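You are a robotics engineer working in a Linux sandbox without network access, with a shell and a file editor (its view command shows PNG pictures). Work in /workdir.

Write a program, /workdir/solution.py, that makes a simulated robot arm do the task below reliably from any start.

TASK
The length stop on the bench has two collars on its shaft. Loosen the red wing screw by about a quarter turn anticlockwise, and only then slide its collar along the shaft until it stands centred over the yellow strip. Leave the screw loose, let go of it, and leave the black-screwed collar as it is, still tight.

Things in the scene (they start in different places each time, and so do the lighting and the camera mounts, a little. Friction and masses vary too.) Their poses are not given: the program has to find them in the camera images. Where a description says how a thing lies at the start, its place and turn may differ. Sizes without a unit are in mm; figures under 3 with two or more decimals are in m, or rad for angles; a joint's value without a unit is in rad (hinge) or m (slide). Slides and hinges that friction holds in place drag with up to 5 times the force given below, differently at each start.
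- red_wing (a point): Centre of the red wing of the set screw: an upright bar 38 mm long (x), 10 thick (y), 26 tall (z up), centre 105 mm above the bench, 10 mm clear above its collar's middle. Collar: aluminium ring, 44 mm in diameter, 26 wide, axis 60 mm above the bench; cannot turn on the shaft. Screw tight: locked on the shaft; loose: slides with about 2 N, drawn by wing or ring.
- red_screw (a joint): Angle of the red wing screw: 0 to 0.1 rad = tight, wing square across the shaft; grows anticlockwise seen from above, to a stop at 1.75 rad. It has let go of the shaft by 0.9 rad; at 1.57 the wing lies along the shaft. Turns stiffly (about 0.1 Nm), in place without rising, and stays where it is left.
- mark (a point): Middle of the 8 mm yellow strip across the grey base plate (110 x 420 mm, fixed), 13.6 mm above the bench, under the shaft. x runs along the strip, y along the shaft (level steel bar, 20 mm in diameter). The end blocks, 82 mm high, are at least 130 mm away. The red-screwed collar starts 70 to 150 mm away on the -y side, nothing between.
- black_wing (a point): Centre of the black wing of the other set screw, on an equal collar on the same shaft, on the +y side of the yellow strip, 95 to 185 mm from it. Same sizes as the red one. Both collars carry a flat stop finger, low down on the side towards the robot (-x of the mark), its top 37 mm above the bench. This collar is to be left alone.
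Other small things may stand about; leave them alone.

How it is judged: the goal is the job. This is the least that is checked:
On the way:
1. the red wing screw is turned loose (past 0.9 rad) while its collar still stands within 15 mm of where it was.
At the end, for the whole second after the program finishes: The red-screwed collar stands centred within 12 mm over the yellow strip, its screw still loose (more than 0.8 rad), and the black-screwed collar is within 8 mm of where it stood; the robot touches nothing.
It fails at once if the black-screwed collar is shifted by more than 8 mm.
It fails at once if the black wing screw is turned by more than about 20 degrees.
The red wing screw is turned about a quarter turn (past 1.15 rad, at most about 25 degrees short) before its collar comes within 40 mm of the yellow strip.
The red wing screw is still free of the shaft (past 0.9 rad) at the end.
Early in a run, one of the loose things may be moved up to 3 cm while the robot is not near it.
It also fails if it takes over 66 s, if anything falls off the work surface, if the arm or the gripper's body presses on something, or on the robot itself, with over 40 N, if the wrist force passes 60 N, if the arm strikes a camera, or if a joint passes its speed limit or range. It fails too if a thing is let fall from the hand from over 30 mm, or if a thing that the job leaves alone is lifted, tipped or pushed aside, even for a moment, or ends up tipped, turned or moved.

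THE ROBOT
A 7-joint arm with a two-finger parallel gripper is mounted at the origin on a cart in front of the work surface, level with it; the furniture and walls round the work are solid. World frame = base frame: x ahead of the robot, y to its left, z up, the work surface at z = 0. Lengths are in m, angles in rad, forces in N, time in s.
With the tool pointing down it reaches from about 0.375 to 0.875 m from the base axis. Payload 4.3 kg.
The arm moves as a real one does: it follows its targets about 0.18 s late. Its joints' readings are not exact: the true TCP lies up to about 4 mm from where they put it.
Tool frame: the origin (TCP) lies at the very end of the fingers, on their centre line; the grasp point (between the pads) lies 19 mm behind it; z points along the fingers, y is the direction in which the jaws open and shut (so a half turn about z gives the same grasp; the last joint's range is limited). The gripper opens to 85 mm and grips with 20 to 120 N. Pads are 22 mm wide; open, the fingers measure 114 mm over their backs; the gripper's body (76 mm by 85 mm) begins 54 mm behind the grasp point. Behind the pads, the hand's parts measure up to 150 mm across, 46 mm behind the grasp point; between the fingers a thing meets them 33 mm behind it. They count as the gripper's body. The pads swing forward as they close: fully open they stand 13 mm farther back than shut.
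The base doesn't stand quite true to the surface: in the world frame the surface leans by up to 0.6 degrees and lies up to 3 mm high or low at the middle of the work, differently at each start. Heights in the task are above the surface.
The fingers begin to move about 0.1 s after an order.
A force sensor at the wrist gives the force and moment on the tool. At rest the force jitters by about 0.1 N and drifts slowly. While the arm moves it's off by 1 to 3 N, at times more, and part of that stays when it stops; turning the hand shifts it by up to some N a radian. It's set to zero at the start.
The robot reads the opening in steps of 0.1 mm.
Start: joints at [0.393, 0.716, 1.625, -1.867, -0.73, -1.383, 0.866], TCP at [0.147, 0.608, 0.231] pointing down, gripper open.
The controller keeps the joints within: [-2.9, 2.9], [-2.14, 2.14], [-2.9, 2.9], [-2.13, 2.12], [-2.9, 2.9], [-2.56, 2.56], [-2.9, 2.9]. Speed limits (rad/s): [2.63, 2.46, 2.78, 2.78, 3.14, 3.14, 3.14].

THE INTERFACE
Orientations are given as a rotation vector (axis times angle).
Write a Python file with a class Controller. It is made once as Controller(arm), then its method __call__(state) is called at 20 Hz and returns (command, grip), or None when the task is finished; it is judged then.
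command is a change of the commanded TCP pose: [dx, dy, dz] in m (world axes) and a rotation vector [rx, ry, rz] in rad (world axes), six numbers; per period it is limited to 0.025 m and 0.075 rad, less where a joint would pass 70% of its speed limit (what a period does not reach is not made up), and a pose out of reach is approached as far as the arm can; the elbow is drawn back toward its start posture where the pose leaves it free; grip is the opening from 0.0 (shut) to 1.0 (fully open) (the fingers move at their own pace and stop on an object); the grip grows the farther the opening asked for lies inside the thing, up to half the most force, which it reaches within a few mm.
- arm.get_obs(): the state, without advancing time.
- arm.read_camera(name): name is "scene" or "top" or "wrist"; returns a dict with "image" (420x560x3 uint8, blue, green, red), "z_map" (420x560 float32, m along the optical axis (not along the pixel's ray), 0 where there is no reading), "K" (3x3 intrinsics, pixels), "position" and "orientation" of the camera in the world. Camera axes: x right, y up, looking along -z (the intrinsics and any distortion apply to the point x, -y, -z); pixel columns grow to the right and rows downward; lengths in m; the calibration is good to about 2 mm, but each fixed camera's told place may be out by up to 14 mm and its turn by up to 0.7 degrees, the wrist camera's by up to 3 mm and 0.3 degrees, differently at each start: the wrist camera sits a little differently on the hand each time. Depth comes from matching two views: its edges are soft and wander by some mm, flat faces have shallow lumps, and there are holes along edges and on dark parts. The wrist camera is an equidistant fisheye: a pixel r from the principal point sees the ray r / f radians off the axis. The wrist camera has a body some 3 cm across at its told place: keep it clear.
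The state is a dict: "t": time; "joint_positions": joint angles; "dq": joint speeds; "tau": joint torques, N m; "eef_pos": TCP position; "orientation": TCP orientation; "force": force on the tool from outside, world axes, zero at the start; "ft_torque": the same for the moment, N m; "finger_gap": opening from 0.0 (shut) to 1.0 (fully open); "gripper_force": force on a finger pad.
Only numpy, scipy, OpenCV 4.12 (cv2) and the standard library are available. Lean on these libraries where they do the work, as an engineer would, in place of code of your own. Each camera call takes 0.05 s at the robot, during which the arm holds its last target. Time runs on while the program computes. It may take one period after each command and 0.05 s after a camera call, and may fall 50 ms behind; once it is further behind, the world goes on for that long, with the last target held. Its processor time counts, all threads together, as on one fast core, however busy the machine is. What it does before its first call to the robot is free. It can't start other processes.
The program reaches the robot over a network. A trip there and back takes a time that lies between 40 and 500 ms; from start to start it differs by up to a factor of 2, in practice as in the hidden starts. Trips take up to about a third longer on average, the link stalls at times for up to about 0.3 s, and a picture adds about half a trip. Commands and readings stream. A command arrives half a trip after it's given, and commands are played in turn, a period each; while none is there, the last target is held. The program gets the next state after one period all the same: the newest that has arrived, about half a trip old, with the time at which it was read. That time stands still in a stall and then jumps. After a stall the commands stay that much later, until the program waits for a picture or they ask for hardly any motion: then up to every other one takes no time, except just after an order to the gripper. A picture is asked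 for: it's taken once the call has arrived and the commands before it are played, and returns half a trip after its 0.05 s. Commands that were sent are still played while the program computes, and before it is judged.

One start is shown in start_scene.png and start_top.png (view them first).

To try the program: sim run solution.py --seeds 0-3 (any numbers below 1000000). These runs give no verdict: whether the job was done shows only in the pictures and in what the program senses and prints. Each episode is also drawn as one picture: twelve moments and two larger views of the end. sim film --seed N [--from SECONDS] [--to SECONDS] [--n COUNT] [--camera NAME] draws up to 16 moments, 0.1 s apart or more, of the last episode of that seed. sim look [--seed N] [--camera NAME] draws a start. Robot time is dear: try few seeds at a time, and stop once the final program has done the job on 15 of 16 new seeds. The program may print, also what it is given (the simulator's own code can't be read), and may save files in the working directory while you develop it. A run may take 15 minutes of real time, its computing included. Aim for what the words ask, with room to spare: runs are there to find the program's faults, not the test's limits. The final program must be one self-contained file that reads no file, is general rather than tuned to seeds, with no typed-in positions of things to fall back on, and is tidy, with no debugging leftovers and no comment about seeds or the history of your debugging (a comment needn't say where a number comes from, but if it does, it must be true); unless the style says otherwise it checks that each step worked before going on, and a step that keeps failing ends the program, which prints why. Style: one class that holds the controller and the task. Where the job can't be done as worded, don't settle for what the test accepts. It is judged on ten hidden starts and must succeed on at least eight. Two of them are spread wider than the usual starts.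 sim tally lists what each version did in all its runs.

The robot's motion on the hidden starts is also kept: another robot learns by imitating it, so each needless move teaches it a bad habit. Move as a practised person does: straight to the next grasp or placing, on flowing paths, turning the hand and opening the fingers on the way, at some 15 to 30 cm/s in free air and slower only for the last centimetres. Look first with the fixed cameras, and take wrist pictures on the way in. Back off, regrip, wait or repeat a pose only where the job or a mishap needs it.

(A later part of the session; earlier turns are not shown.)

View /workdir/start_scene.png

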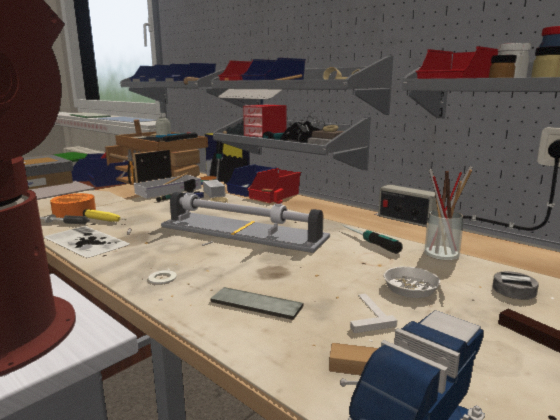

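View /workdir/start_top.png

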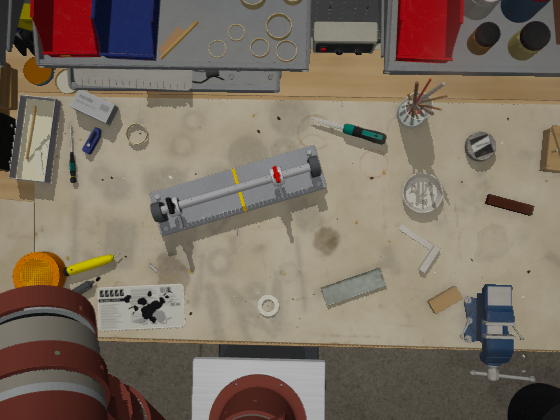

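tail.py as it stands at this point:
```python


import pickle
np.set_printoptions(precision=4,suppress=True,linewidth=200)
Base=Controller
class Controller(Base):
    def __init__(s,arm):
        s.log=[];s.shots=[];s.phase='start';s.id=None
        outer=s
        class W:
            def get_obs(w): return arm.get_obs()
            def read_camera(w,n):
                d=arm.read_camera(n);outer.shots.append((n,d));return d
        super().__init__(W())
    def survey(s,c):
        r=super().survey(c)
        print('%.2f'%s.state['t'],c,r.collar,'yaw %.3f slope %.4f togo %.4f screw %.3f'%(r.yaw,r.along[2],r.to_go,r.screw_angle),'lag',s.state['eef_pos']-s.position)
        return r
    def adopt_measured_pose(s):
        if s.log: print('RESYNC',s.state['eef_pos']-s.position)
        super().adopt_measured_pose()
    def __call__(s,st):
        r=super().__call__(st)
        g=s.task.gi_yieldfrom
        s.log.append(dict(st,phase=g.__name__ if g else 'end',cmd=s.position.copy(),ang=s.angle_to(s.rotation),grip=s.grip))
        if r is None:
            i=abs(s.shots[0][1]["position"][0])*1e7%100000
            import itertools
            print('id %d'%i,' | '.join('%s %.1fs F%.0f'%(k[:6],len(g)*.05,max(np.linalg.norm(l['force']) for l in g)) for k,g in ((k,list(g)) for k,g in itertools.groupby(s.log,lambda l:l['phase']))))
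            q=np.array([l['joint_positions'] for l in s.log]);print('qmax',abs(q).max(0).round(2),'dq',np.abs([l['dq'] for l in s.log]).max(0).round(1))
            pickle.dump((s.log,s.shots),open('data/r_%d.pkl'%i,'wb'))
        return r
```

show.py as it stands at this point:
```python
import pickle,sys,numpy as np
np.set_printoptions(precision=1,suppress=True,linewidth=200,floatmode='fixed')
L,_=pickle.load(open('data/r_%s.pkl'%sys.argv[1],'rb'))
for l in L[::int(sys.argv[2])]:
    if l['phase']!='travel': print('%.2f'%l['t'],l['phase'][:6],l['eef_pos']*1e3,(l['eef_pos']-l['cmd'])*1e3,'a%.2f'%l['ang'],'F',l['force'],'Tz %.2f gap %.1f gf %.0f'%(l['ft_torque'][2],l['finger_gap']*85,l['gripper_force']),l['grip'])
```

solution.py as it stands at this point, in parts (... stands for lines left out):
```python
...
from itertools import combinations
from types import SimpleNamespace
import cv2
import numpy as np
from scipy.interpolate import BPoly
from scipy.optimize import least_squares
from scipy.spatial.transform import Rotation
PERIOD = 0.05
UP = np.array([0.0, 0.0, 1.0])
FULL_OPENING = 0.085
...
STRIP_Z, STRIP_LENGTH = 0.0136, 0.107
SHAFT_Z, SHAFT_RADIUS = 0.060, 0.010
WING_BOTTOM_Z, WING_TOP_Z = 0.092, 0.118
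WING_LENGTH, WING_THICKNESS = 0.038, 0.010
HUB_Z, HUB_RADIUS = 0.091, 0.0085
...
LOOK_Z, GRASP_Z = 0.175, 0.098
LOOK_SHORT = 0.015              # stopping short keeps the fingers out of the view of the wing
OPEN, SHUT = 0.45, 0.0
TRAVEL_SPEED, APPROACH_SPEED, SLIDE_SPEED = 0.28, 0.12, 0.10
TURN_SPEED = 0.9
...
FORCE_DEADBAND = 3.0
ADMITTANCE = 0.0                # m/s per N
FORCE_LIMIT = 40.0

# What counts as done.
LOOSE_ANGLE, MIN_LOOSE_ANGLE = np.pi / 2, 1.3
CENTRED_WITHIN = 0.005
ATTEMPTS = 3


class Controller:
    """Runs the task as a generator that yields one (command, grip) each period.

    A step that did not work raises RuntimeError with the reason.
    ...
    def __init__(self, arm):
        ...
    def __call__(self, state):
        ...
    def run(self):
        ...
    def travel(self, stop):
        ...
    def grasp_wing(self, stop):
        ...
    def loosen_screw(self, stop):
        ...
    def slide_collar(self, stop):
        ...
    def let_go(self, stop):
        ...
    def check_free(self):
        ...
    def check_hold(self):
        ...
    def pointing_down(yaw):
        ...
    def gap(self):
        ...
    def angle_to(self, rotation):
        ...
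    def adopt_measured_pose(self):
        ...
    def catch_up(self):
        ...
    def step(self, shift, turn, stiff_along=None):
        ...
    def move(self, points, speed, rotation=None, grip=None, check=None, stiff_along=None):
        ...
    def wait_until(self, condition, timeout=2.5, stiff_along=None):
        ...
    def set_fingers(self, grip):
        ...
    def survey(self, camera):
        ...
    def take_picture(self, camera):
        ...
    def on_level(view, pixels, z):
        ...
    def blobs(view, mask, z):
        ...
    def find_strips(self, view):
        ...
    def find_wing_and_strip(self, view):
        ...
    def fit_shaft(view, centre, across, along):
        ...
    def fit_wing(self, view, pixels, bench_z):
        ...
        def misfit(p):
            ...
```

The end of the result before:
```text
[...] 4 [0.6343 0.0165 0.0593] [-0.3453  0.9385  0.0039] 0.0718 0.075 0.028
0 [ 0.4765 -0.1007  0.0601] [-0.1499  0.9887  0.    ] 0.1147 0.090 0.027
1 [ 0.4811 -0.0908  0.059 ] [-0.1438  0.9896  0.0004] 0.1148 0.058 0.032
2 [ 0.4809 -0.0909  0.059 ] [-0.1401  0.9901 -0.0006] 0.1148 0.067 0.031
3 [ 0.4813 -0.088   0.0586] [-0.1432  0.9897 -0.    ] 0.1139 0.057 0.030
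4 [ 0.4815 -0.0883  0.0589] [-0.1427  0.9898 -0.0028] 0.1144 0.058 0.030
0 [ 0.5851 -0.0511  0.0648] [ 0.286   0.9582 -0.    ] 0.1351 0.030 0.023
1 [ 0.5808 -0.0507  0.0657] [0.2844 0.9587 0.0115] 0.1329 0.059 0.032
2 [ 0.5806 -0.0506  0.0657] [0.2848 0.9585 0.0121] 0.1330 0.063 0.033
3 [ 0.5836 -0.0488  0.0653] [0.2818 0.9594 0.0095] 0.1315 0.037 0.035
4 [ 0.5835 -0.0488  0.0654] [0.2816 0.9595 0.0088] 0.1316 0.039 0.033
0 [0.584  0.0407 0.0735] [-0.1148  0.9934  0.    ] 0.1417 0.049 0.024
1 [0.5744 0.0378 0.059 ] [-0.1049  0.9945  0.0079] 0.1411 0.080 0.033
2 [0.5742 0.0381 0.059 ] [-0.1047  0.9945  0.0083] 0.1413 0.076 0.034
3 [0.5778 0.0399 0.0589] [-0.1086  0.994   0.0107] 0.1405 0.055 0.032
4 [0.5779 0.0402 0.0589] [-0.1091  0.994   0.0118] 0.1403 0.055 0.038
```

```bash
cd /workdir; cat solution.py tail.py > dev.py; sim run dev.py --seeds 2-3; python3 show.py 92920 2
```

```text
seed 2: stopped at 17.27 s: the force at the wrist passed 60 N (17.27 s)
  peaks (forces smoothed over 0.04 s; joint_speed as a share of its limit): {'wrist_N': 60.14, 'joint_speed': 0.26}
  printed:
    0.51 top [0.584  0.0407 0.0735] yaw 0.115 slope 0.0000 togo 0.1417 screw 0.049 lag [ 0. -0.  0.]
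    4.68 wrist [0.5734 0.0392 0.059 ] yaw 0.105 slope 0.0099 togo 0.1412 screw 0.080 lag [-0.0002  0.0017  0.0008]
    Letting go to look again: the wing resists too much.
    10.11 wrist [0.5751 0.0417 0.059 ] yaw 0.108 slope 0.0110 togo 0.1379 screw 0.659 lag [-0.0011 -0.0009 -0.0009]
    Letting go to look again: the wing resists too much.
    15.22 wrist [0.5762 0.0441 0.059 ] yaw 0.108 slope 0.0111 togo 0.1361 screw 1.269 lag [-0.0008 -0.001  -0.0009]
seed 3: stopped at 13.50 s: the force at the wrist passed 60 N (13.5 s)
  peaks (forces smoothed over 0.04 s; joint_speed as a share of its limit): {'wrist_N': 60.23, 'joint_speed': 0.62}
  printed:
    0.46 top [ 0.4765 -0.1007  0.0601] yaw 0.150 slope 0.0000 togo 0.1147 screw 0.090 lag [0.0001 0.     0.0003]
    4.83 wrist [ 0.4808 -0.09    0.0587] yaw 0.142 slope 0.0032 togo 0.1147 screw 0.069 lag [-0.0003  0.002   0.0006]
    Letting go to look again: the wing resists too much.
    9.97 wrist [ 0.4814 -0.0901  0.0586] yaw 0.143 slope 0.0021 togo 0.1154 screw 0.576 lag [-0.0011 -0.0003 -0.0002]
    Letting go to look again: the wing resists too much.
seed 2 drawn, picture: /workdir/pics/film_12_2.png
seed 3 drawn, picture: /workdir/pics/film_12_3.png
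2 run
Traceback (most recent call last):
  File "/workdir/show.py", line 3, in <module>
    L,_=pickle.load(open('data/r_%s.pkl'%sys.argv[1],'rb'))
                    ~~~~^^^^^^^^^^^^^^^^^^^^^^^^^^^^^^^^^^
FileNotFoundError: [Errno 2] No such file or directory: 'data/r_92920.pkl'
```

```bash
cd /workdir; python3 - <<'E'
s=open('tail.py').read()
s=s.replace("        if r is None:\n","        if len(s.log)%5==0 and s.log[-1]['phase']!='travel': pickle.dump((s.log,None),open('data/r_%d.pkl'%(abs(s.shots[0][1]['position'][0])*1e7%100000),'wb'))\n        if r is None:\n")
open('tail.py','w').write(s)
E
sed -i "s/'Tz %.2f gap/l['ft_torque'],'Tz %.2f gap/" show.py
cat solution.py tail.py | sed 's/^ATTEMPTS = 3/ATTEMPTS = 1/' > dev.py; sim run dev.py --seeds 2-3; python3 show.py 92920 1;python3 show.py 19571 1
```

```text
seed 2: ran (11.62 s)
  peaks (forces smoothed over 0.04 s; joint_speed as a share of its limit): {'wrist_N': 45.52, 'joint_speed': 0.26}
  printed:
    0.51 top [0.584  0.0407 0.0735] yaw 0.115 slope 0.0000 togo 0.1417 screw 0.049 lag [ 0. -0.  0.]
    4.68 wrist [0.5734 0.0392 0.059 ] yaw 0.105 slope 0.0099 togo 0.1412 screw 0.080 lag [-0.0002  0.0017  0.0008]
    Letting go to look again: the wing resists too much.
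    10.11 wrist [0.5751 0.0417 0.059 ] yaw 0.108 slope 0.0110 togo 0.1379 screw 0.659 lag [-0.0011 -0.0009 -0.0009]
    Giving up: screw at 0.66 rad, collar 137.9 mm from the strip after 1 attempts.
    id 92920 travel 3.4s F3 | grasp_ 2.1s F2 | loosen 1.0s F38 | let_go 1.5s F46 | end 0.1s F0
    qmax [0.79 0.72 1.69 2.12 0.84 1.38 0.9 ] dq [0.6 0.2 0.3 0.2 0.3 0.2 0.8]
seed 3: ran (11.47 s)
  peaks (forces smoothed over 0.04 s; joint_speed as a share of its limit): {'wrist_N': 50.9, 'joint_speed': 0.62}
  printed:
    0.46 top [ 0.4765 -0.1007  0.0601] yaw 0.150 slope 0.0000 togo 0.1147 screw 0.090 lag [0.0001 0.     0.0003]
    4.83 wrist [ 0.4808 -0.09    0.0587] yaw 0.142 slope 0.0032 togo 0.1147 screw 0.069 lag [-0.0003  0.002   0.0006]
    Letting go to look again: the wing resists too much.
    9.97 wrist [ 0.4814 -0.0901  0.0586] yaw 0.143 slope 0.0021 togo 0.1154 screw 0.576 lag [-0.0011 -0.0003 -0.0002]
    Giving up: screw at 0.58 rad, collar 115.4 mm from the strip after 1 attempts.
    id 19571 travel 3.7s F3 | grasp_ 2.1s F1 | loosen 0.9s F37 | let_go 1.4s F52 | end 0.1s F0
    qmax [0.39 0.72 1.74 2.12 0.73 1.38 0.89] dq [0.7 1.  1.7 0.4 1.  0.9 1.1]
seed 2 drawn, picture: /workdir/pics/film_14_2.png
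seed 3 drawn, picture: /workdir/pics/film_14_3.png
2 run
3.86 grasp_ [525.8 143.2 199.1] [-41.7  89.3  10.7] a0.00 F [-0.4 -0.6  1.9] [ 0.0 -0.0 -0.0] Tz -0.00 gap 43.1 gf 0 0.4499999999999996
4.73 grasp_ [567.3  55.4 189.3] [-0.2  1.8  1.2] a0.00 F [ 0.1 -0.1  0.4] [-0.0 -0.0 -0.0] Tz -0.01 gap 38.3 gf 0 0.4499999999999996
4.73 grasp_ [567.3  55.4 189.3] [-0.5  2.4  1.9] a0.00 F [ 0.1 -0.1  0.4] [-0.0 -0.0 -0.0] Tz -0.01 gap 38.3 gf 0 0.4499999999999996
4.73 grasp_ [567.3  55.4 189.3] [-0.9  3.5  3.4] a0.00 F [ 0.1 -0.1  0.4] [-0.0 -0.0 -0.0] Tz -0.01 gap 38.3 gf 0 0.4499999999999996
4.92 grasp_ [567.4  54.6 189.0] [-1.5  4.2  5.6] a0.00 F [-0.1 -0.2 -0.1] [ 0.0 -0.0  0.0] Tz 0.00 gap 38.3 gf 0 0.4499999999999996
4.97 grasp_ [567.4  54.5 188.9] [-2.3  6.0  8.9] a0.01 F [-0.2 -0.2  0.0] [-0.0 -0.0 -0.0] Tz -0.00 gap 38.3 gf 0 0.4499999999999996
5.02 grasp_ [567.4  54.4 188.8] [-3.1  8.0 13.3] a0.01 F [-0.3  0.1 -0.2] [-0.0 -0.0 -0.0] Tz -0.00 gap 38.3 gf 0 0.4499999999999996
5.07 grasp_ [567.4  54.3 188.8] [-3.8  9.7 18.4] a0.02 F [-0.4 -0.2 -0.2] [-0.0 -0.0  0.0] Tz 0.00 gap 38.3 gf 0 0.4499999999999996
5.12 grasp_ [567.4  54.3 188.8] [-4.4 11.2 24.0] a0.02 F [-0.2 -0.3 -0.1] [ 0.0 -0.0 -0.0] Tz -0.01 gap 38.3 gf 0 0.4499999999999996
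5.17 grasp_ [567.4  54.2 188.8] [-4.9 12.3 29.8] a0.02 F [-0.2 -0.2 -0.1] [-0.0 -0.0  0.0] Tz 0.00 gap 38.3 gf 0 0.4499999999999996
5.22 grasp_ [567.4  54.2 188.8] [-5.2 13.1 35.6] a0.03 F [-0.3 -0.0 -0.1] [-0.0 -0.0  0.0] Tz 0.00 gap 38.3 gf 0 0.4499999999999996
5.28 grasp_ [567.4  54.2 188.8] [-5.5 13.7 41.5] a0.03 F [-0.2 -0.2  0.1] [ 0.0 -0.0 -0.0] Tz -0.00 gap 38.3 gf 0 0.4499999999999996
5.33 grasp_ [567.4  54.2 188.8] [-5.6 14.1 47.4] a0.04 F [-0.1 -0.0  0.0] [-0.0 -0.0 -0.0] Tz -0.01 gap 38.3 gf 0 0.4499999999999996
5.38 grasp_ [567.5  54.0 188.8] [-5.7 14.3 53.3] a0.04 F [-0.3  0.3 -0.0] [ 0.0 -0.0  0.0] Tz 0.00 gap 38.3 gf 0 0.4499999999999996
5.42 grasp_ [567.7  53.7 188.6] [-5.6 14.2 59.0] a0.04 F [-0.5  0.4  0.2] [ 0.0 -0.0 -0.0] Tz -0.00 gap 38.3 gf 0 0.4499999999999996
5.47 grasp_ [568.0  53.0 188.0] [-5.3 13.6 64.4] a0.05 F [-0.3 -0.1  0.1] [ 0.0 -0.0 -0.0] Tz -0.01 gap 38.3 gf 0 0.4499999999999996
5.53 grasp_ [568.5  51.8 187.1] [-4.9 12.5 69.3] a0.05 F [-1.1 -0.0  0.2] [ 0.0 -0.0 -0.0] Tz -0.01 gap 38.3 gf 0 0.4499999999999996
5.58 grasp_ [568.9  50.5 185.9] [-4.5 11.3 73.6] a0.06 F [-0.7  0.6  0.4] [ 0.0 -0.0 -0.0] Tz -0.00 gap 38.3 gf 0 0.4499999999999996
5.62 grasp_ [569.3  49.0 184.5] [-4.0  9.8 77.1] a0.06 F [-0.7  0.0  0.4] [-0.0  0.0 -0.0] Tz -0.01 gap 38.3 gf 0 0.4499999999999996
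5.67 grasp_ [570.7  47.6 182.5] [-2.6  8.4 79.1] a0.06 F [-0.2 -0.3 -0.1] [ 0.0  0.0 -0.0] Tz -0.00 gap 38.3 gf 0 0.4499999999999996
5.72 grasp_ [572.9  46.0 179.7] [-0.4  6.7 79.3] a0.06 F [ 0.4 -0.2  1.2] [ 0.0 -0.0 -0.0] Tz -0.00 gap 38.3 gf 0 0.4499999999999996
5.78 grasp_ [574.7  43.7 175.6] [ 1.3  4.5 77.1] a0.06 F [ 0.3 -0.7  1.5] [ 0.0 -0.0 -0.0] Tz -0.00 gap 38.3 gf 0 0.4499999999999996
5.83 grasp_ [575.1  41.4 170.2] [ 1.8  2.2 72.7] a0.06 F [ 0.2 -0.1  0.3] [-0.0 -0.0 -0.0] Tz -0.01 gap 38.3 gf 0 0.4499999999999996
5.88 grasp_ [574.6  39.5 163.8] [ 1.2  0.3 66.7] a0.05 F [ 0.5 -1.9  0.6] [-0.0 -0.0 -0.0] Tz -0.01 gap 38.3 gf 0 0.4499999999999996
5.92 grasp_ [573.6  38.5 157.0] [ 0.2 -0.7 60.0] a0.05 F [-0.8 -1.8  0.5] [-0.0 -0.0 -0.0] Tz -0.01 gap 38.3 gf 0 0.4499999999999996
5.97 grasp_ [572.7  38.3 150.4] [-0.7 -1.0 53.4] a0.04 F [-0.7  0.3 -0.5] [-0.0  0.0 -0.0] Tz -0.01 gap 38.3 gf 0 0.0
6.03 grasp_ [572.3  38.5 144.1] [-1.1 -0.7 47.1] a0.04 F [-0.6  0.0  0.7] [-0.0  0.0 -0.0] Tz -0.01 gap 38.3 gf 0 0.0
6.08 grasp_ [572.3  39.0 138.2] [-1.0 -0.3 41.2] a0.03 F [-1.3 -0.2  1.1] [ 0.0 -0.0 -0.0] Tz -0.00 gap 38.3 gf 0 0.0
6.12 grasp_ [572.7  39.4 132.6] [-0.7  0.2 35.6] a0.03 F [-0.2 -0.2  0.4] [ 0.0 -0.0 -0.0] Tz -0.01 gap 38.3 gf 0 0.0
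6.18 grasp_ [573.2  39.8 126.2] [-0.2  0.5 29.2] a0.02 F [-0.4  0.7  0.2] [ 0.0 -0.0 -0.0] Tz -0.00 gap 38.3 gf 0 0.0
6.23 grasp_ [573.4  39.9 120.7] [ 0.1  0.6 23.7] a0.02 F [-0.3 -0.3  0.1] [ 0.0 -0.0 -0.0] Tz -0.01 gap 38.3 gf 0 0.0
6.28 grasp_ [573.5  39.8 115.4] [ 0.1  0.5 18.4] a0.01 F [-0.3 -0.6 -0.2] [ 0.0 -0.0 -0.0] Tz -0.01 gap 38.3 gf 0 0.0
6.33 grasp_ [573.3  39.6 111.2] [-0.0  0.4 14.2] a0.01 F [-0.3  0.2 -0.2] [ 0.0 -0.0 -0.0] Tz -0.00 gap 38.3 gf 0 0.0
6.33 grasp_ [573.3  39.6 111.2] [-0.0  0.4 14.2] a0.01 F [-0.3  0.2 -0.2] [ 0.0 -0.0 -0.0] Tz -0.00 gap 38.3 gf 0 0.0
6.36 grasp_ [573.1  39.5 108.1] [-0.2  0.3 11.1] a0.01 F [-0.8  0.7 -0.4] [-0.0 -0.0 -0.0] Tz -0.00 gap 38.3 gf 0 0.0
6.41 grasp_ [572.7  39.3 104.3] [-0.6  0.1  7.3] a0.01 F [-0.5 -0.6 -0.6] [-0.0 -0.0 -0.0] Tz -0.01 gap 38.3 gf 0 0.0
6.46 grasp_ [572.5  39.3 101.5] [-0.9  0.1  4.5] a0.00 F [-0.2  0.0  0.0] [-0.0 -0.0 -0.0] Tz -0.01 gap 38.3 gf 0 0.0
6.51 grasp_ [572.5  39.5  99.7] [-0.8  0.3  2.7] a0.00 F [-0.3 -0.4 -0.1] [-0.0 -0.0 -0.0] Tz -0.01 gap 38.3 gf 0 0.0
6.62 grasp_ [573.4  39.9  98.4] [0.1 0.7 1.4] a0.00 F [-0.4 -0.5 -0.1] [ 0.0 -0.0 -0.0] Tz -0.01 gap 30.0 gf 0 0.0
6.67 grasp_ [573.7  39.9  98.4] [0.4 0.7 1.4] a0.00 F [-0.3 -0.2 -0.3] [ 0.0 -0.0 -0.0] Tz -0.01 gap 22.5 gf 0 0.0
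6.71 grasp_ [573.9  39.9  98.4] [0.5 0.6 1.4] a0.00 F [ 0.0 -0.2 -0.2] [ 0.0 -0.0  0.0] Tz 0.00 gap 17.5 gf 0 0.0
6.71 grasp_ [573.9  39.9  98.4] [0.5 0.6 1.4] a0.00 F [ 0.0 -0.2 -0.2] [ 0.0 -0.0  0.0] Tz 0.00 gap 17.5 gf 0 0.0
6.74 loosen [573.9  39.8  98.4] [0.6 0.6 1.4] a0.00 F [-0.0 -0.2 -0.0] [ 0.0 -0.0 -0.0] Tz -0.00 gap 12.6 gf 0 0.0
6.79 loosen [574.0  39.7  98.4] [0.7 0.5 1.4] a0.00 F [-2.2  1.2 16.4] [ 0.4  0.5 -0.2] Tz -0.23 gap 8.6 gf 65 0.0
6.84 loosen [574.0  39.7  98.4] [0.7 0.5 1.4] a0.01 F [-3.4  0.8 17.8] [ 0.4  0.7 -0.2] Tz -0.21 gap 8.6 gf 65 0.0
6.89 loosen [574.0  39.7  98.4] [0.7 0.5 1.4] a0.02 F [-3.2  0.6 18.0] [ 0.3  0.7 -0.2] Tz -0.22 gap 8.6 gf 65 0.0
6.97 loosen [574.0  39.7  98.4] [0.7 0.5 1.4] a0.04 F [-3.4  0.5 17.9] [ 0.3  0.7 -0.2] Tz -0.22 gap 8.6 gf 65 0.0
7.03 loosen [574.0  39.7  98.4] [0.7 0.5 1.4] a0.06 F [-3.3  0.8 17.8] [ 0.3  0.7 -0.2] Tz -0.21 gap 8.6 gf 65 0.0
7.08 loosen [574.0  39.7  98.4] [0.7 0.5 1.4] a0.10 F [-3.3  0.7 17.9] [ 0.3  0.7 -0.2] Tz -0.22 gap 8.6 gf 65 0.0
7.13 loosen [574.0  39.7  98.4] [0.7 0.5 1.4] a0.13 F [-3.4  0.5 17.9] [ 0.3  0.7 -0.2] Tz -0.22 gap 8.6 gf 65 0.0
7.18 loosen [574.0  39.7  98.4] [0.7 0.5 1.4] a0.18 F [-3.5  0.6 18.0] [ 0.3  0.7 -0.2] Tz -0.22 gap 8.6 gf 65 0.0
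7.23 loosen [574.0  39.7  98.4] [0.7 0.5 1.4] a0.22 F [-3.4  0.5 17.9] [ 0.3  0.7 -0.2] Tz -0.22 gap 8.6 gf 65 0.0
7.28 loosen [574.0  39.7  98.4] [0.7 0.5 1.4] a0.26 F [-3.5  0.6 17.8] [ 0.3  0.7 -0.2] Tz -0.22 gap 8.6 gf 65 0.0
7.38 loosen [574.0  39.7  98.4] [0.7 0.5 1.4] a0.31 F [-3.4  0.6 17.8] [ 0.3  0.7 -0.2] Tz -0.22 gap 8.6 gf 65 0.0
7.42 loosen [574.0  39.7  98.4] [0.7 0.5 1.4] a0.35 F [-3.4  0.6 17.8] [ 0.3  0.7 -0.2] Tz -0.22 gap 8.6 gf 65 0.0
7.47 loosen [574.0  39.7  98.4] [0.7 0.5 1.4] a0.40 F [-3.5  0.5 17.9] [ 0.3  0.7 -0.2] Tz -0.22 gap 8.6 gf 65 0.0
7.52 loosen [574.0  39.7  98.4] [0.7 0.5 1.4] a0.44 F [-3.4  0.6 17.8] [ 0.3  0.7 -0.2] Tz -0.22 gap 8.6 gf 65 0.0
7.57 loosen [574.1  39.7  98.4] [0.7 0.4 1.4] a0.48 F [-4.3  0.8 17.8] [ 0.4  0.9 -0.3] Tz -0.35 gap 8.6 gf 65 0.0
7.62 loosen [574.2  39.6  98.4] [0.8 0.3 1.4] a0.52 F [-7.1  0.0 17.5] [ 0.3  1.5 -0.4] Tz -0.37 gap 8.6 gf 65 0.0
7.67 loosen [574.2  39.5  98.3] [0.8 0.3 1.3] a0.55 F [-6.6  0.4 25.7] [ 0.3  1.4 -0.4] Tz -0.38 gap 8.6 gf 66 0.0
7.68 loosen [574.2  39.5  98.2] [0.8 0.3 1.2] a0.59 F [-6.6 -0.1 29.6] [ 0.3  1.3 -0.4] Tz -0.38 gap 8.6 gf 66 0.0
7.73 loosen [574.2  39.6  98.1] [0.9 0.3 1.1] a0.63 F [-9.9 -3.7 36.9] [-0.5  1.9 -0.4] Tz -0.38 gap 8.6 gf 68 0.0
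7.78 let_go [574.4  40.1  98.1] [1.0 0.9 1.1] a0.61 F [-17.2  -5.8  40.0] [-1.0  3.3 -0.4] Tz -0.40 gap 8.6 gf 68 0.45
7.83 let_go [574.3  40.5  98.1] [0.9 1.3 1.1] a0.58 F [-15.0  -6.3  40.8] [-0.8  2.9 -0.4] Tz -0.39 gap 8.6 gf 68 0.45
7.91 let_go [574.2  40.7  98.2] [0.9 1.5 1.2] a0.53 F [-13.1  -8.3  34.5] [-1.4  2.5 -0.4] Tz -0.40 gap 8.6 gf 67 0.45
7.96 let_go [574.2  40.7  98.2] [0.9 1.5 1.2] a0.50 F [-12.8  -7.8  34.6] [-1.4  2.5 -0.4] Tz -0.40 gap 8.6 gf 67 0.45
8.01 let_go [574.2  40.8  98.1] [0.9 1.5 1.1] a0.46 F [-12.2  -8.0  38.6] [-1.5  2.4 -0.4] Tz -0.40 gap 8.6 gf 68 0.45
8.07 let_go [574.2  40.8  98.1] [0.9 1.6 1.1] a0.41 F [-13.7  -7.5  41.8] [-1.4  2.6 -0.4] Tz -0.40 gap 8.6 gf 68 0.45
8.12 let_go [574.2  40.9  98.1] [0.9 1.6 1.1] a0.37 F [-13.2  -7.3  43.1] [-1.3  2.8 -0.4] Tz -0.39 gap 8.6 gf 68 0.45
8.17 let_go [574.3  40.9  98.1] [0.9 1.7 1.0] a0.32 F [-13.7  -7.7  42.7] [-1.2  2.8 -0.4] Tz -0.39 gap 8.6 gf 68 0.45
8.22 let_go [574.3  41.0  98.1] [0.9 1.8 1.0] a0.28 F [-14.5  -6.6  42.9] [-1.1  2.8 -0.4] Tz -0.39 gap 8.6 gf 68 0.45
8.27 let_go [574.3  41.1  98.1] [0.9 1.9 1.0] a0.24 F [-14.7  -5.3  42.6] [-0.9  2.9 -0.4] Tz -0.39 gap 8.6 gf 68 0.45
8.32 let_go [574.3  41.3  98.1] [0.9 2.0 1.0] a0.19 F [-14.4  -4.5  43.1] [-0.8  2.9 -0.4] Tz -0.38 gap 8.6 gf 68 0.45
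8.37 let_go [574.3  41.4  98.1] [0.9 2.2 1.0] a0.15 F [-14.6  -4.3  43.0] [-0.7  2.9 -0.4] Tz -0.38 gap 8.6 gf 68 0.45
8.42 let_go [574.3  41.5  98.1] [0.9 2.3 1.0] a0.11 F [-13.7  -4.3  42.7] [-0.6  2.9 -0.4] Tz -0.37 gap 8.6 gf 68 0.45
8.47 let_go [574.3  41.6  98.0] [1.0 2.4 1.0] a0.07 F [-12.5  -4.2  37.0] [-0.5  2.7 -0.4] Tz -0.38 gap 9.2 gf 45 0.45
8.52 let_go [574.4  42.0  97.8] [1.1 2.8 0.8] a0.04 F [ 0.2 -0.5  0.7] [ 0.0 -0.0 -0.0] Tz -0.01 gap 15.7 gf 0 0.45
8.57 let_go [574.4  42.2  97.5] [1.1 3.0 0.3] a0.03 F [ 0.2 -0.3 -0.3] [ 0.0 -0.0 -0.0] Tz -0.01 gap 23.0 gf 0 0.45
8.62 let_go [574.3  42.2  97.2] [ 1.0  3.0 -0.8] a0.02 F [-0.2 -0.3 -0.5] [ 0.0 -0.0 -0.0] Tz -0.00 gap 30.5 gf 0 0.45
8.66 let_go [574.0  41.9  97.1] [ 0.7  2.6 -3.2] a0.01 F [ 0.3 -0.1 -0.1] [ 0.0 -0.0 -0.0] Tz -0.00 gap 36.7 gf 0 0.45
8.71 let_go [573.7  41.2  97.1] [ 0.3  2.0 -7.3] a0.01 F [ 0.1 -0.3 -0.5] [ 0.0 -0.0 -0.0] Tz -0.01 gap 38.2 gf 0 0.45
8.76 let_go [573.5  40.7  97.2] [  0.1   1.5 -13.7] a0.00 F [ 0.1 -0.2 -0.3] [-0.0  0.0 -0.0] Tz -0.01 gap 38.3 gf 0 0.45
8.81 let_go [573.5  40.5  97.3] [  0.2   1.3 -22.2] a0.00 F [ 0.1 -0.6  0.1] [-0.0 -0.0 -0.0] Tz -0.00 gap 38.3 gf 0 0.45
8.88 let_go [573.6  40.3  97.5] [  0.2   1.1 -32.5] a0.00 F [ 0.0 -0.2 -0.0] [ 0.0 -0.0 -0.0] Tz -0.00 gap 38.3 gf 0 0.45
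8.93 let_go [573.6  40.1  97.5] [  0.2   0.9 -43.5] a0.00 F [ 0.2 -0.1 -0.1] [ 0.0  0.0 -0.0] Tz -0.00 gap 38.3 gf 0 0.45
8.98 let_go [573.6  39.9  97.5] [  0.2   0.7 -54.0] a0.00 F [-0.0 -0.2 -0.0] [ 0.0  0.0 -0.0] Tz -0.00 gap 38.3 gf 0 0.45
9.02 let_go [573.6  39.7  97.5] [  0.2   0.5 -62.7] a0.00 F [-0.2 -0.2  0.1] [ 0.0 -0.0  0.0] Tz 0.00 gap 38.3 gf 0 0.45
9.02 let_go [573.6  39.7  97.5] [  0.2   0.5 -69.1] a0.00 F [-0.2 -0.2  0.1] [ 0.0 -0.0  0.0] Tz 0.00 gap 38.3 gf 0 0.45
9.07 let_go [573.7  39.5  97.5] [  0.3   0.3 -73.3] a0.00 F [ 0.1 -0.4  0.0] [-0.0 -0.0 -0.0] Tz -0.00 gap 38.3 gf 0 0.45
9.12 let_go [573.6  39.4  97.5] [  0.3   0.2 -75.5] a0.00 F [ 0.0 -0.1  0.2] [-0.0 -0.0  0.0] Tz 0.00 gap 38.3 gf 0 0.45
9.17 let_go [573.6  39.4  97.4] [  0.3   0.2 -76.4] a0.00 F [-0.0 -0.2 -0.1] [ 0.0 -0.0 -0.0] Tz -0.00 gap 38.3 gf 0 0.45
9.21 let_go [573.6  39.4  97.5] [  0.2   0.1 -76.5] a0.00 F [ 0.1 -0.2 -0.2] [ 0.0 -0.0 -0.0] Tz -0.00 gap 38.3 gf 0 0.45
9.21 end [573.6  39.4  97.5] [  0.2   0.1 -76.5] a0.00 F [ 0.1 -0.2 -0.2] [ 0.0 -0.0 -0.0] Tz -0.00 gap 38.3 gf 0 0.45
4.11 grasp_ [445.9 -11.7 185.0] [-13.4  76.3   9.9] a0.00 F [ 0.7 -0.4  0.3] [-0.0 -0.0 -0.0] Tz -0.00 gap 41.4 gf 0 0.4499999999999996
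4.86 grasp_ [459.1 -86.2 175.7] [-0.3  1.9  0.6] a0.00 F [-0.1  0.2 -0.3] [ 0.0 -0.0  0.0] Tz 0.00 gap 38.3 gf 0 0.4499999999999996
4.91 grasp_ [459.3 -86.4 175.8] [-0.2  1.7  0.8] a0.00 F [-0.3  0.3 -0.3] [-0.0 -0.0 -0.0] Tz -0.00 gap 38.3 gf 0 0.4499999999999996
4.96 grasp_ [459.4 -86.7 175.9] [-0.3  1.4  1.1] a0.00 F [-0.2 -0.1 -0.2] [ 0.0 -0.0  0.0] Tz 0.00 gap 38.3 gf 0 0.4499999999999996
5.01 grasp_ [459.5 -87.0 175.8] [-1.0  1.2  1.6] a0.00 F [-0.1 -0.2 -0.2] [-0.0 -0.0 -0.0] Tz -0.00 gap 38.3 gf 0 0.4499999999999996
5.06 grasp_ [459.5 -87.2 175.8] [-2.5  1.1  2.7] a0.00 F [ 0.1 -0.2 -0.2] [-0.0 -0.0 -0.0] Tz -0.00 gap 38.3 gf 0 0.4499999999999996
5.11 grasp_ [459.4 -87.4 175.6] [-4.6  1.1  4.4] a0.00 F [ 0.0 -0.5 -0.2] [-0.0 -0.0 -0.0] Tz -0.00 gap 38.3 gf 0 0.4499999999999996
5.16 grasp_ [459.4 -87.5 175.5] [-7.4  1.2  7.0] a0.01 F [ 0.1 -0.4 -0.3] [-0.0 -0.0  0.0] Tz 0.00 gap 38.3 gf 0 0.4499999999999996
5.28 grasp_ [459.3 -87.7 175.4] [-10.4   1.3  10.5] a0.01 F [ 0.1 -0.0 -0.3] [-0.0 -0.0  0.0] Tz 0.00 gap 38.3 gf 0 0.4499999999999996
5.33 grasp_ [459.3 -87.7 175.4] [-13.2   1.5  15.0] a0.01 F [ 0.1 -0.1 -0.3] [-0.0 -0.0  0.0] Tz 0.00 gap 38.3 gf 0 0.4499999999999996
5.34 grasp_ [459.3 -87.7 175.4] [-15.6   1.8  20.0] a0.02 F [-0.1 -0.1 -0.3] [-0.0 -0.0 -0.0] Tz -0.00 gap 38.3 gf 0 0.4499999999999996
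5.39 grasp_ [459.3 -87.8 175.4] [-17.4   1.9  25.3] a0.02 F [-0.0 -0.1 -0.3] [-0.0 -0.0 -0.0] Tz -0.00 gap 38.3 gf 0 0.4499999999999996
5.44 grasp_ [459.3 -87.8 175.4] [-18.8   2.0  30.8] a0.03 F [ 0.0 -0.1 -0.1] [ 0.0 -0.0 -0.0] Tz -0.00 gap 38.3 gf 0 0.4499999999999996
5.49 grasp_ [459.4 -87.8 175.4] [-19.7   2.1  36.4] a0.03 F [ 0.1 -0.1 -0.4] [-0.0 -0.0  0.0] Tz 0.00 gap 38.3 gf 0 0.4499999999999996
5.57 grasp_ [459.5 -87.8 175.4] [-20.3   2.1  42.0] a0.03 F [ 0.1 -0.1 -0.2] [-0.0 -0.0 -0.0] Tz -0.00 gap 38.3 gf 0 0.4499999999999996
5.62 grasp_ [459.7 -87.8 175.3] [-20.5   2.2  47.5] a0.04 F [ 0.1 -0.1 -0.2] [-0.0 -0.0 -0.0] Tz -0.00 gap 38.3 gf 0 0.4499999999999996
5.69 grasp_ [460.7 -87.8 174.6] [-19.8   2.2  52.4] a0.04 F [-0.4 -0.0  0.3] [-0.0  0.0  0.0] Tz 0.00 gap 38.3 gf 0 0.4499999999999996
5.74 grasp_ [461.9 -87.7 173.5] [-18.7   2.3  57.0] a0.05 F [-0.4  0.2  0.5] [-0.0  0.0 -0.0] Tz -0.01 gap 38.3 gf 0 0.4499999999999996
5.79 grasp_ [463.7 -87.8 171.8] [-17.0   2.3  60.5] a0.05 F [-0.4 -0.1 -0.3] [ 0.0  0.0 -0.0] Tz -0.00 gap 38.3 gf 0 0.4499999999999996
5.83 grasp_ [465.6 -88.2 170.0] [-15.2   1.8  63.4] a0.05 F [ 0.1 -0.2 -0.2] [ 0.0 -0.0  0.0] Tz 0.00 gap 38.3 gf 0 0.4499999999999996
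5.87 grasp_ [466.9 -88.8 168.5] [-13.9   1.2  65.7] a0.05 F [ 0.1  0.4 -0.1] [-0.0 -0.0  0.0] Tz 0.00 gap 38.3 gf 0 0.4499999999999996
5.92 grasp_ [468.2 -89.5 166.3] [-12.6   0.5  66.3] a0.05 F [-0.8  0.1 -0.2] [-0.0 -0.0 -0.0] Tz -0.00 gap 38.3 gf 0 0.4499999999999996
5.97 grasp_ [469.0 -89.9 164.2] [-11.8   0.1  66.1] a0.05 F [-0.1  0.2  0.2] [-0.0 -0.0  0.0] Tz 0.00 gap 38.3 gf 0 0.4499999999999996
6.03 grasp_ [471.0 -90.3 161.0] [-9.8 -0.3 63.8] a0.05 F [-0.7 -0.5  0.4] [-0.0  0.0 -0.0] Tz -0.00 gap 38.3 gf 0 0.4499999999999996
6.08 grasp_ [473.3 -90.5 157.8] [-7.5 -0.5 61.0] a0.05 F [-0.1 -0.6 -0.4] [-0.0 -0.0 -0.0] Tz -0.00 gap 38.3 gf 0 0.4499999999999996
6.13 grasp_ [475.7 -90.9 153.7] [-5.1 -0.9 56.9] a0.04 F [ 0.2 -1.1  0.2] [-0.0 -0.0 -0.0] Tz -0.00 gap 38.3 gf 0 0.4499999999999996
6.17 grasp_ [477.6 -91.3 149.7] [-3.1 -1.3 53.0] a0.04 F [-0.5 -1.4  0.2] [-0.0 -0.0 -0.0] Tz -0.00 gap 38.3 gf 0 0.0
6.22 grasp_ [479.9 -91.6 144.5] [-0.8 -1.6 47.8] a0.04 F [-1.1 -0.4 -0.3] [-0.0  0.0 -0.0] Tz -0.01 gap 38.3 gf 0 0.0
6.28 grasp_ [482.4 -91.4 139.1] [ 1.6 -1.3 42.4] a0.03 F [-0.0  0.3 -0.3] [-0.0 -0.0 -0.0] Tz -0.00 gap 38.3 gf 0 0.0
6.33 grasp_ [484.4 -90.6 133.5] [ 3.7 -0.6 36.8] a0.03 F [-0.3 -0.2 -0.0] [-0.0 -0.0 -0.0] Tz -0.00 gap 38.3 gf 0 0.0
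6.34 grasp_ [484.8 -90.3 131.6] [ 4.1 -0.3 34.8] a0.03 F [ 0.0 -0.0 -0.4] [-0.0 -0.0 -0.0] Tz -0.00 gap 38.3 gf 0 0.0
6.39 grasp_ [485.1 -89.6 125.7] [ 4.3  0.4 28.9] a0.02 F [ 0.7  0.5 -0.8] [-0.0 -0.0 -0.0] Tz -0.00 gap 38.3 gf 0 0.0
6.44 grasp_ [484.1 -89.3 119.7] [ 3.3  0.7 23.0] a0.02 F [ 0.4 -0.3 -0.8] [ 0.0 -0.0  0.0] Tz 0.00 gap 38.3 gf 0 0.0
6.49 grasp_ [482.5 -89.4 114.1] [ 1.7  0.7 17.4] a0.01 F [-0.1 -0.4 -0.2] [ 0.0 -0.0 -0.0] Tz -0.00 gap 38.3 gf 0 0.0
6.55 grasp_ [480.7 -89.6 108.3] [-0.0  0.4 11.6] a0.01 F [-0.5 -0.0 -0.7] [-0.0  0.0 -0.0] Tz -0.00 gap 38.3 gf 0 0.0
6.60 grasp_ [479.8 -89.8 104.3] [-0.9  0.2  7.6] a0.01 F [ 0.0 -0.3  0.7] [-0.0  0.0  0.0] Tz 0.00 gap 38.3 gf 0 0.0
6.65 grasp_ [479.5 -89.8 101.4] [-1.2  0.2  4.6] a0.00 F [ 0.1  0.4 -0.8] [-0.0 -0.0  0.0] Tz 0.01 gap 38.3 gf 0 0.0
6.67 grasp_ [479.6 -89.8 100.6] [-1.2  0.2  3.9] a0.00 F [ 0.2  0.3 -0.5] [-0.0  0.0 -0.0] Tz -0.00 gap 38.3 gf 0 0.0
6.72 grasp_ [479.9 -89.7  98.9] [-0.8  0.3  2.2] a0.00 F [-0.1 -0.0 -0.5] [-0.0 -0.0  0.0] Tz 0.00 gap 38.3 gf 0 0.0
6.77 grasp_ [480.5 -89.5  98.1] [-0.3  0.5  1.4] a0.00 F [ 0.3  0.2 -0.3] [-0.0 -0.0 -0.0] Tz -0.00 gap 35.9 gf 0 0.0
6.82 grasp_ [481.0 -89.4  97.9] [0.3 0.6 1.1] a0.00 F [-0.1 -0.4 -0.3] [-0.0 -0.0 -0.0] Tz -0.01 gap 28.7 gf 0 0.0
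6.94 loosen [481.7 -89.5  97.9] [1.0 0.5 1.1] a0.00 F [-1.1  3.1  1.2] [ 0.7  0.2 -0.0] Tz -0.04 gap 10.0 gf 2 0.0
6.99 loosen [481.7 -89.6  97.9] [1.0 0.5 1.2] a0.00 F [-0.2  1.3 16.1] [ 0.3  0.1 -0.1] Tz -0.15 gap 8.5 gf 64 0.0
7.04 loosen [481.7 -89.7  97.9] [0.9 0.3 1.2] a0.01 F [ 1.0  1.1 16.1] [ 0.3 -0.2 -0.1] Tz -0.13 gap 8.5 gf 64 0.0
7.09 loosen [481.8 -89.8  97.9] [1.0 0.2 1.2] a0.02 F [-1.0  0.9 15.9] [ 0.3  0.3 -0.1] Tz -0.14 gap 8.5 gf 64 0.0
7.14 loosen [481.8 -89.9  97.9] [1.0 0.2 1.2] a0.04 F [-0.8  1.1 15.4] [ 0.3  0.1 -0.1] Tz -0.14 gap 8.5 gf 64 0.0
7.18 loosen [481.8 -89.9  97.9] [1.0 0.2 1.2] a0.06 F [-0.5  1.1 15.4] [ 0.3  0.1 -0.1] Tz -0.13 gap 8.5 gf 64 0.0
7.23 loosen [481.8 -89.9  97.9] [1.0 0.2 1.2] a0.10 F [-0.6  1.0 15.5] [ 0.3  0.1 -0.1] Tz -0.13 gap 8.5 gf 64 0.0
7.28 loosen [481.8 -89.9  97.9] [1.0 0.2 1.2] a0.14 F [-0.5  0.9 15.6] [ 0.3  0.1 -0.1] Tz -0.13 gap 8.5 gf 64 0.0
7.32 loosen [481.8 -89.9  97.9] [1.0 0.2 1.2] a0.18 F [-0.6  1.1 15.4] [ 0.3  0.1 -0.1] Tz -0.13 gap 8.5 gf 64 0.0
7.32 loosen [481.8 -89.9  97.9] [1.0 0.2 1.2] a0.22 F [-0.6  1.1 15.4] [ 0.3  0.1 -0.1] Tz -0.13 gap 8.5 gf 64 0.0
7.41 loosen [481.8 -89.9  97.9] [1.0 0.2 1.2] a0.27 F [-0.5  1.1 15.4] [ 0.3  0.1 -0.1] Tz -0.13 gap 8.5 gf 64 0.0
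7.46 loosen [481.8 -89.9  97.9] [1.0 0.2 1.2] a0.31 F [-0.7  1.0 15.4] [ 0.3  0.1 -0.1] Tz -0.13 gap 8.5 gf 64 0.0
7.51 loosen [481.8 -89.9  97.9] [1.0 0.2 1.2] a0.35 F [-0.6  1.0 15.3] [ 0.3  0.1 -0.1] Tz -0.13 gap 8.5 gf 64 0.0
7.56 loosen [481.8 -89.9  97.9] [1.0 0.2 1.2] a0.40 F [-0.6  1.1 15.4] [ 0.3  0.1 -0.1] Tz -0.13 gap 8.5 gf 64 0.0
7.61 loosen [481.8 -90.0  97.9] [1.0 0.0 1.2] a0.44 F [ 0.2  1.3 15.5] [ 0.3 -0.1 -0.1] Tz -0.15 gap 8.5 gf 64 0.0
7.66 loosen [481.7 -90.2  97.9] [ 0.9 -0.1  1.1] a0.48 F [ 2.7  1.5 17.8] [ 0.4 -0.6 -0.2] Tz -0.15 gap 8.5 gf 64 0.0
7.74 loosen [481.7 -90.3  97.8] [ 0.9 -0.2  1.0] a0.51 F [ 2.6  5.0 27.0] [ 1.1 -0.5 -0.2] Tz -0.16 gap 8.5 gf 65 0.0
7.79 loosen [481.7 -90.1  97.6] [ 1.0 -0.1  0.9] a0.54 F [ 1.9  1.1 36.9] [ 0.4 -0.4 -0.2] Tz -0.15 gap 8.5 gf 67 0.0
7.83 let_go [481.8 -90.0  97.6] [ 1.1 -0.0  0.8] a0.52 F [-0.6  0.9 43.3] [ 0.4  0.2 -0.2] Tz -0.15 gap 8.5 gf 68 0.45
7.88 let_go [481.9 -90.0  97.5] [1.1 0.0 0.8] a0.50 F [-3.8  1.2 47.6] [ 0.4  0.8 -0.2] Tz -0.16 gap 8.5 gf 68 0.45
7.92 let_go [481.9 -89.9  97.5] [1.1 0.1 0.7] a0.47 F [-4.9  0.3 49.9] [ 0.1  1.0 -0.2] Tz -0.16 gap 8.5 gf 69 0.45
7.97 let_go [481.8 -89.8  97.5] [1.1 0.2 0.7] a0.43 F [-4.2  0.3 48.5] [-0.0  0.8 -0.2] Tz -0.16 gap 8.5 gf 69 0.45
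8.03 let_go [481.8 -89.7  97.5] [1.0 0.3 0.8] a0.39 F [-3.7  0.4 46.6] [ 0.1  0.7 -0.2] Tz -0.16 gap 8.5 gf 68 0.45
8.07 let_go [481.7 -89.6  97.5] [1.0 0.4 0.8] a0.35 F [-2.3  0.5 44.4] [ 0.1  0.6 -0.2] Tz -0.15 gap 8.5 gf 68 0.45
8.12 let_go [481.7 -89.5  97.5] [0.9 0.5 0.8] a0.31 F [-2.7  0.9 44.4] [ 0.3  0.6 -0.2] Tz -0.16 gap 8.5 gf 68 0.45
8.18 let_go [481.7 -89.5  97.5] [0.9 0.5 0.8] a0.26 F [-3.8  2.0 44.8] [ 0.5  0.8 -0.2] Tz -0.17 gap 8.5 gf 68 0.45
8.23 let_go [481.6 -89.4  97.5] [0.9 0.6 0.8] a0.21 F [-5.0  4.2 46.6] [ 0.7  0.9 -0.2] Tz -0.16 gap 8.5 gf 68 0.45
8.28 let_go [481.6 -89.3  97.5] [0.9 0.7 0.7] a0.17 F [-5.8  5.0 48.4] [ 0.9  1.1 -0.2] Tz -0.17 gap 8.5 gf 69 0.45
8.33 let_go [481.6 -89.3  97.4] [0.8 0.7 0.7] a0.13 F [-6.1  5.4 49.2] [ 1.0  1.3 -0.2] Tz -0.18 gap 8.5 gf 69 0.45
8.39 let_go [481.6 -89.2  97.4] [0.8 0.8 0.7] a0.08 F [-8.0  4.8 51.4] [ 1.1  1.5 -0.2] Tz -0.18 gap 8.5 gf 69 0.45
8.44 let_go [481.3 -89.1  97.2] [0.6 1.0 0.5] a0.05 F [ 0.5 -0.3  0.0] [-0.0 -0.0 -0.0] Tz -0.00 gap 13.3 gf 0 0.45
8.49 let_go [480.8 -89.0  96.9] [ 0.1  1.1 -0.1] a0.03 F [ 0.1 -0.5 -0.3] [-0.0 -0.0 -0.0] Tz -0.01 gap 20.5 gf 0 0.45
8.54 let_go [480.3 -89.0  96.6] [-0.4  1.0 -1.2] a0.02 F [ 0.1 -0.3 -0.2] [-0.0  0.0 -0.0] Tz -0.01 gap 28.0 gf 0 0.45
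8.59 let_go [480.1 -89.2  96.5] [-0.6  0.8 -3.5] a0.01 F [ 0.2 -0.1  0.0] [ 0.0 -0.0  0.0] Tz 0.00 gap 35.3 gf 0 0.45
8.64 let_go [480.1 -89.4  96.5] [-0.6  0.6 -7.6] a0.01 F [-0.2  0.0 -0.1] [-0.0 -0.0 -0.0] Tz -0.00 gap 38.2 gf 0 0.45
8.67 let_go [480.2 -89.5  96.5] [ -0.6   0.5 -14.1] a0.01 F [ 0.0 -0.1  0.0] [-0.0 -0.0 -0.0] Tz -0.00 gap 38.3 gf 0 0.45
8.71 let_go [480.2 -89.6  96.5] [ -0.5   0.5 -22.8] a0.00 F [ 0.2 -0.1 -0.3] [-0.0 -0.0 -0.0] Tz -0.00 gap 38.3 gf 0 0.45
8.76 let_go [480.3 -89.6  96.5] [ -0.4   0.5 -33.2] a0.00 F [-0.0  0.1 -0.2] [-0.0 -0.0 -0.0] Tz -0.00 gap 38.3 gf 0 0.45
8.81 let_go [480.5 -89.5  96.5] [ -0.3   0.5 -44.3] a0.00 F [ 0.0 -0.3 -0.2] [-0.0 -0.0  0.0] Tz 0.00 gap 38.3 gf 0 0.45
8.88 let_go [480.7 -89.4  96.6] [ -0.1   0.6 -54.7] a0.00 F [-0.1 -0.3 -0.2] [-0.0 -0.0  0.0] Tz 0.00 gap 38.3 gf 0 0.45
8.93 let_go [480.8 -89.5  96.7] [  0.0   0.5 -63.2] a0.00 F [ 0.1 -0.1 -0.2] [-0.0 -0.0  0.0] Tz 0.00 gap 38.3 gf 0 0.45
8.98 let_go [480.9 -89.6  96.8] [  0.1   0.4 -69.5] a0.00 F [ 0.4 -0.3 -0.2] [ 0.0 -0.0 -0.0] Tz -0.00 gap 38.3 gf 0 0.45
9.00 let_go [480.9 -89.6  96.9] [  0.2   0.4 -73.6] a0.00 F [ 0.3 -0.2 -0.3] [-0.0 -0.0 -0.0] Tz -0.00 gap 38.3 gf 0 0.45
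9.04 let_go [481.0 -89.7  97.0] [  0.2   0.3 -75.7] a0.00 F [ 0.1  0.2 -0.2] [-0.0 -0.0 -0.0] Tz -0.00 gap 38.3 gf 0 0.45
9.09 let_go [481.0 -89.8  97.2] [  0.3   0.2 -76.4] a0.00 F [ 0.0 -0.0 -0.2] [-0.0 -0.0 -0.0] Tz -0.00 gap 38.3 gf 0 0.45
9.14 let_go [481.2 -89.9  97.4] [  0.4   0.1 -76.3] a0.00 F [ 0.1 -0.3 -0.4] [-0.0  0.0 -0.0] Tz -0.00 gap 38.3 gf 0 0.45
9.19 end [481.5 -90.0  98.0] [  0.8   0.1 -75.7] a0.00 F [ 0.3 -0.2 -0.3] [-0.0 -0.0 -0.0] Tz -0.00 gap 38.3 gf 0 0.45
```

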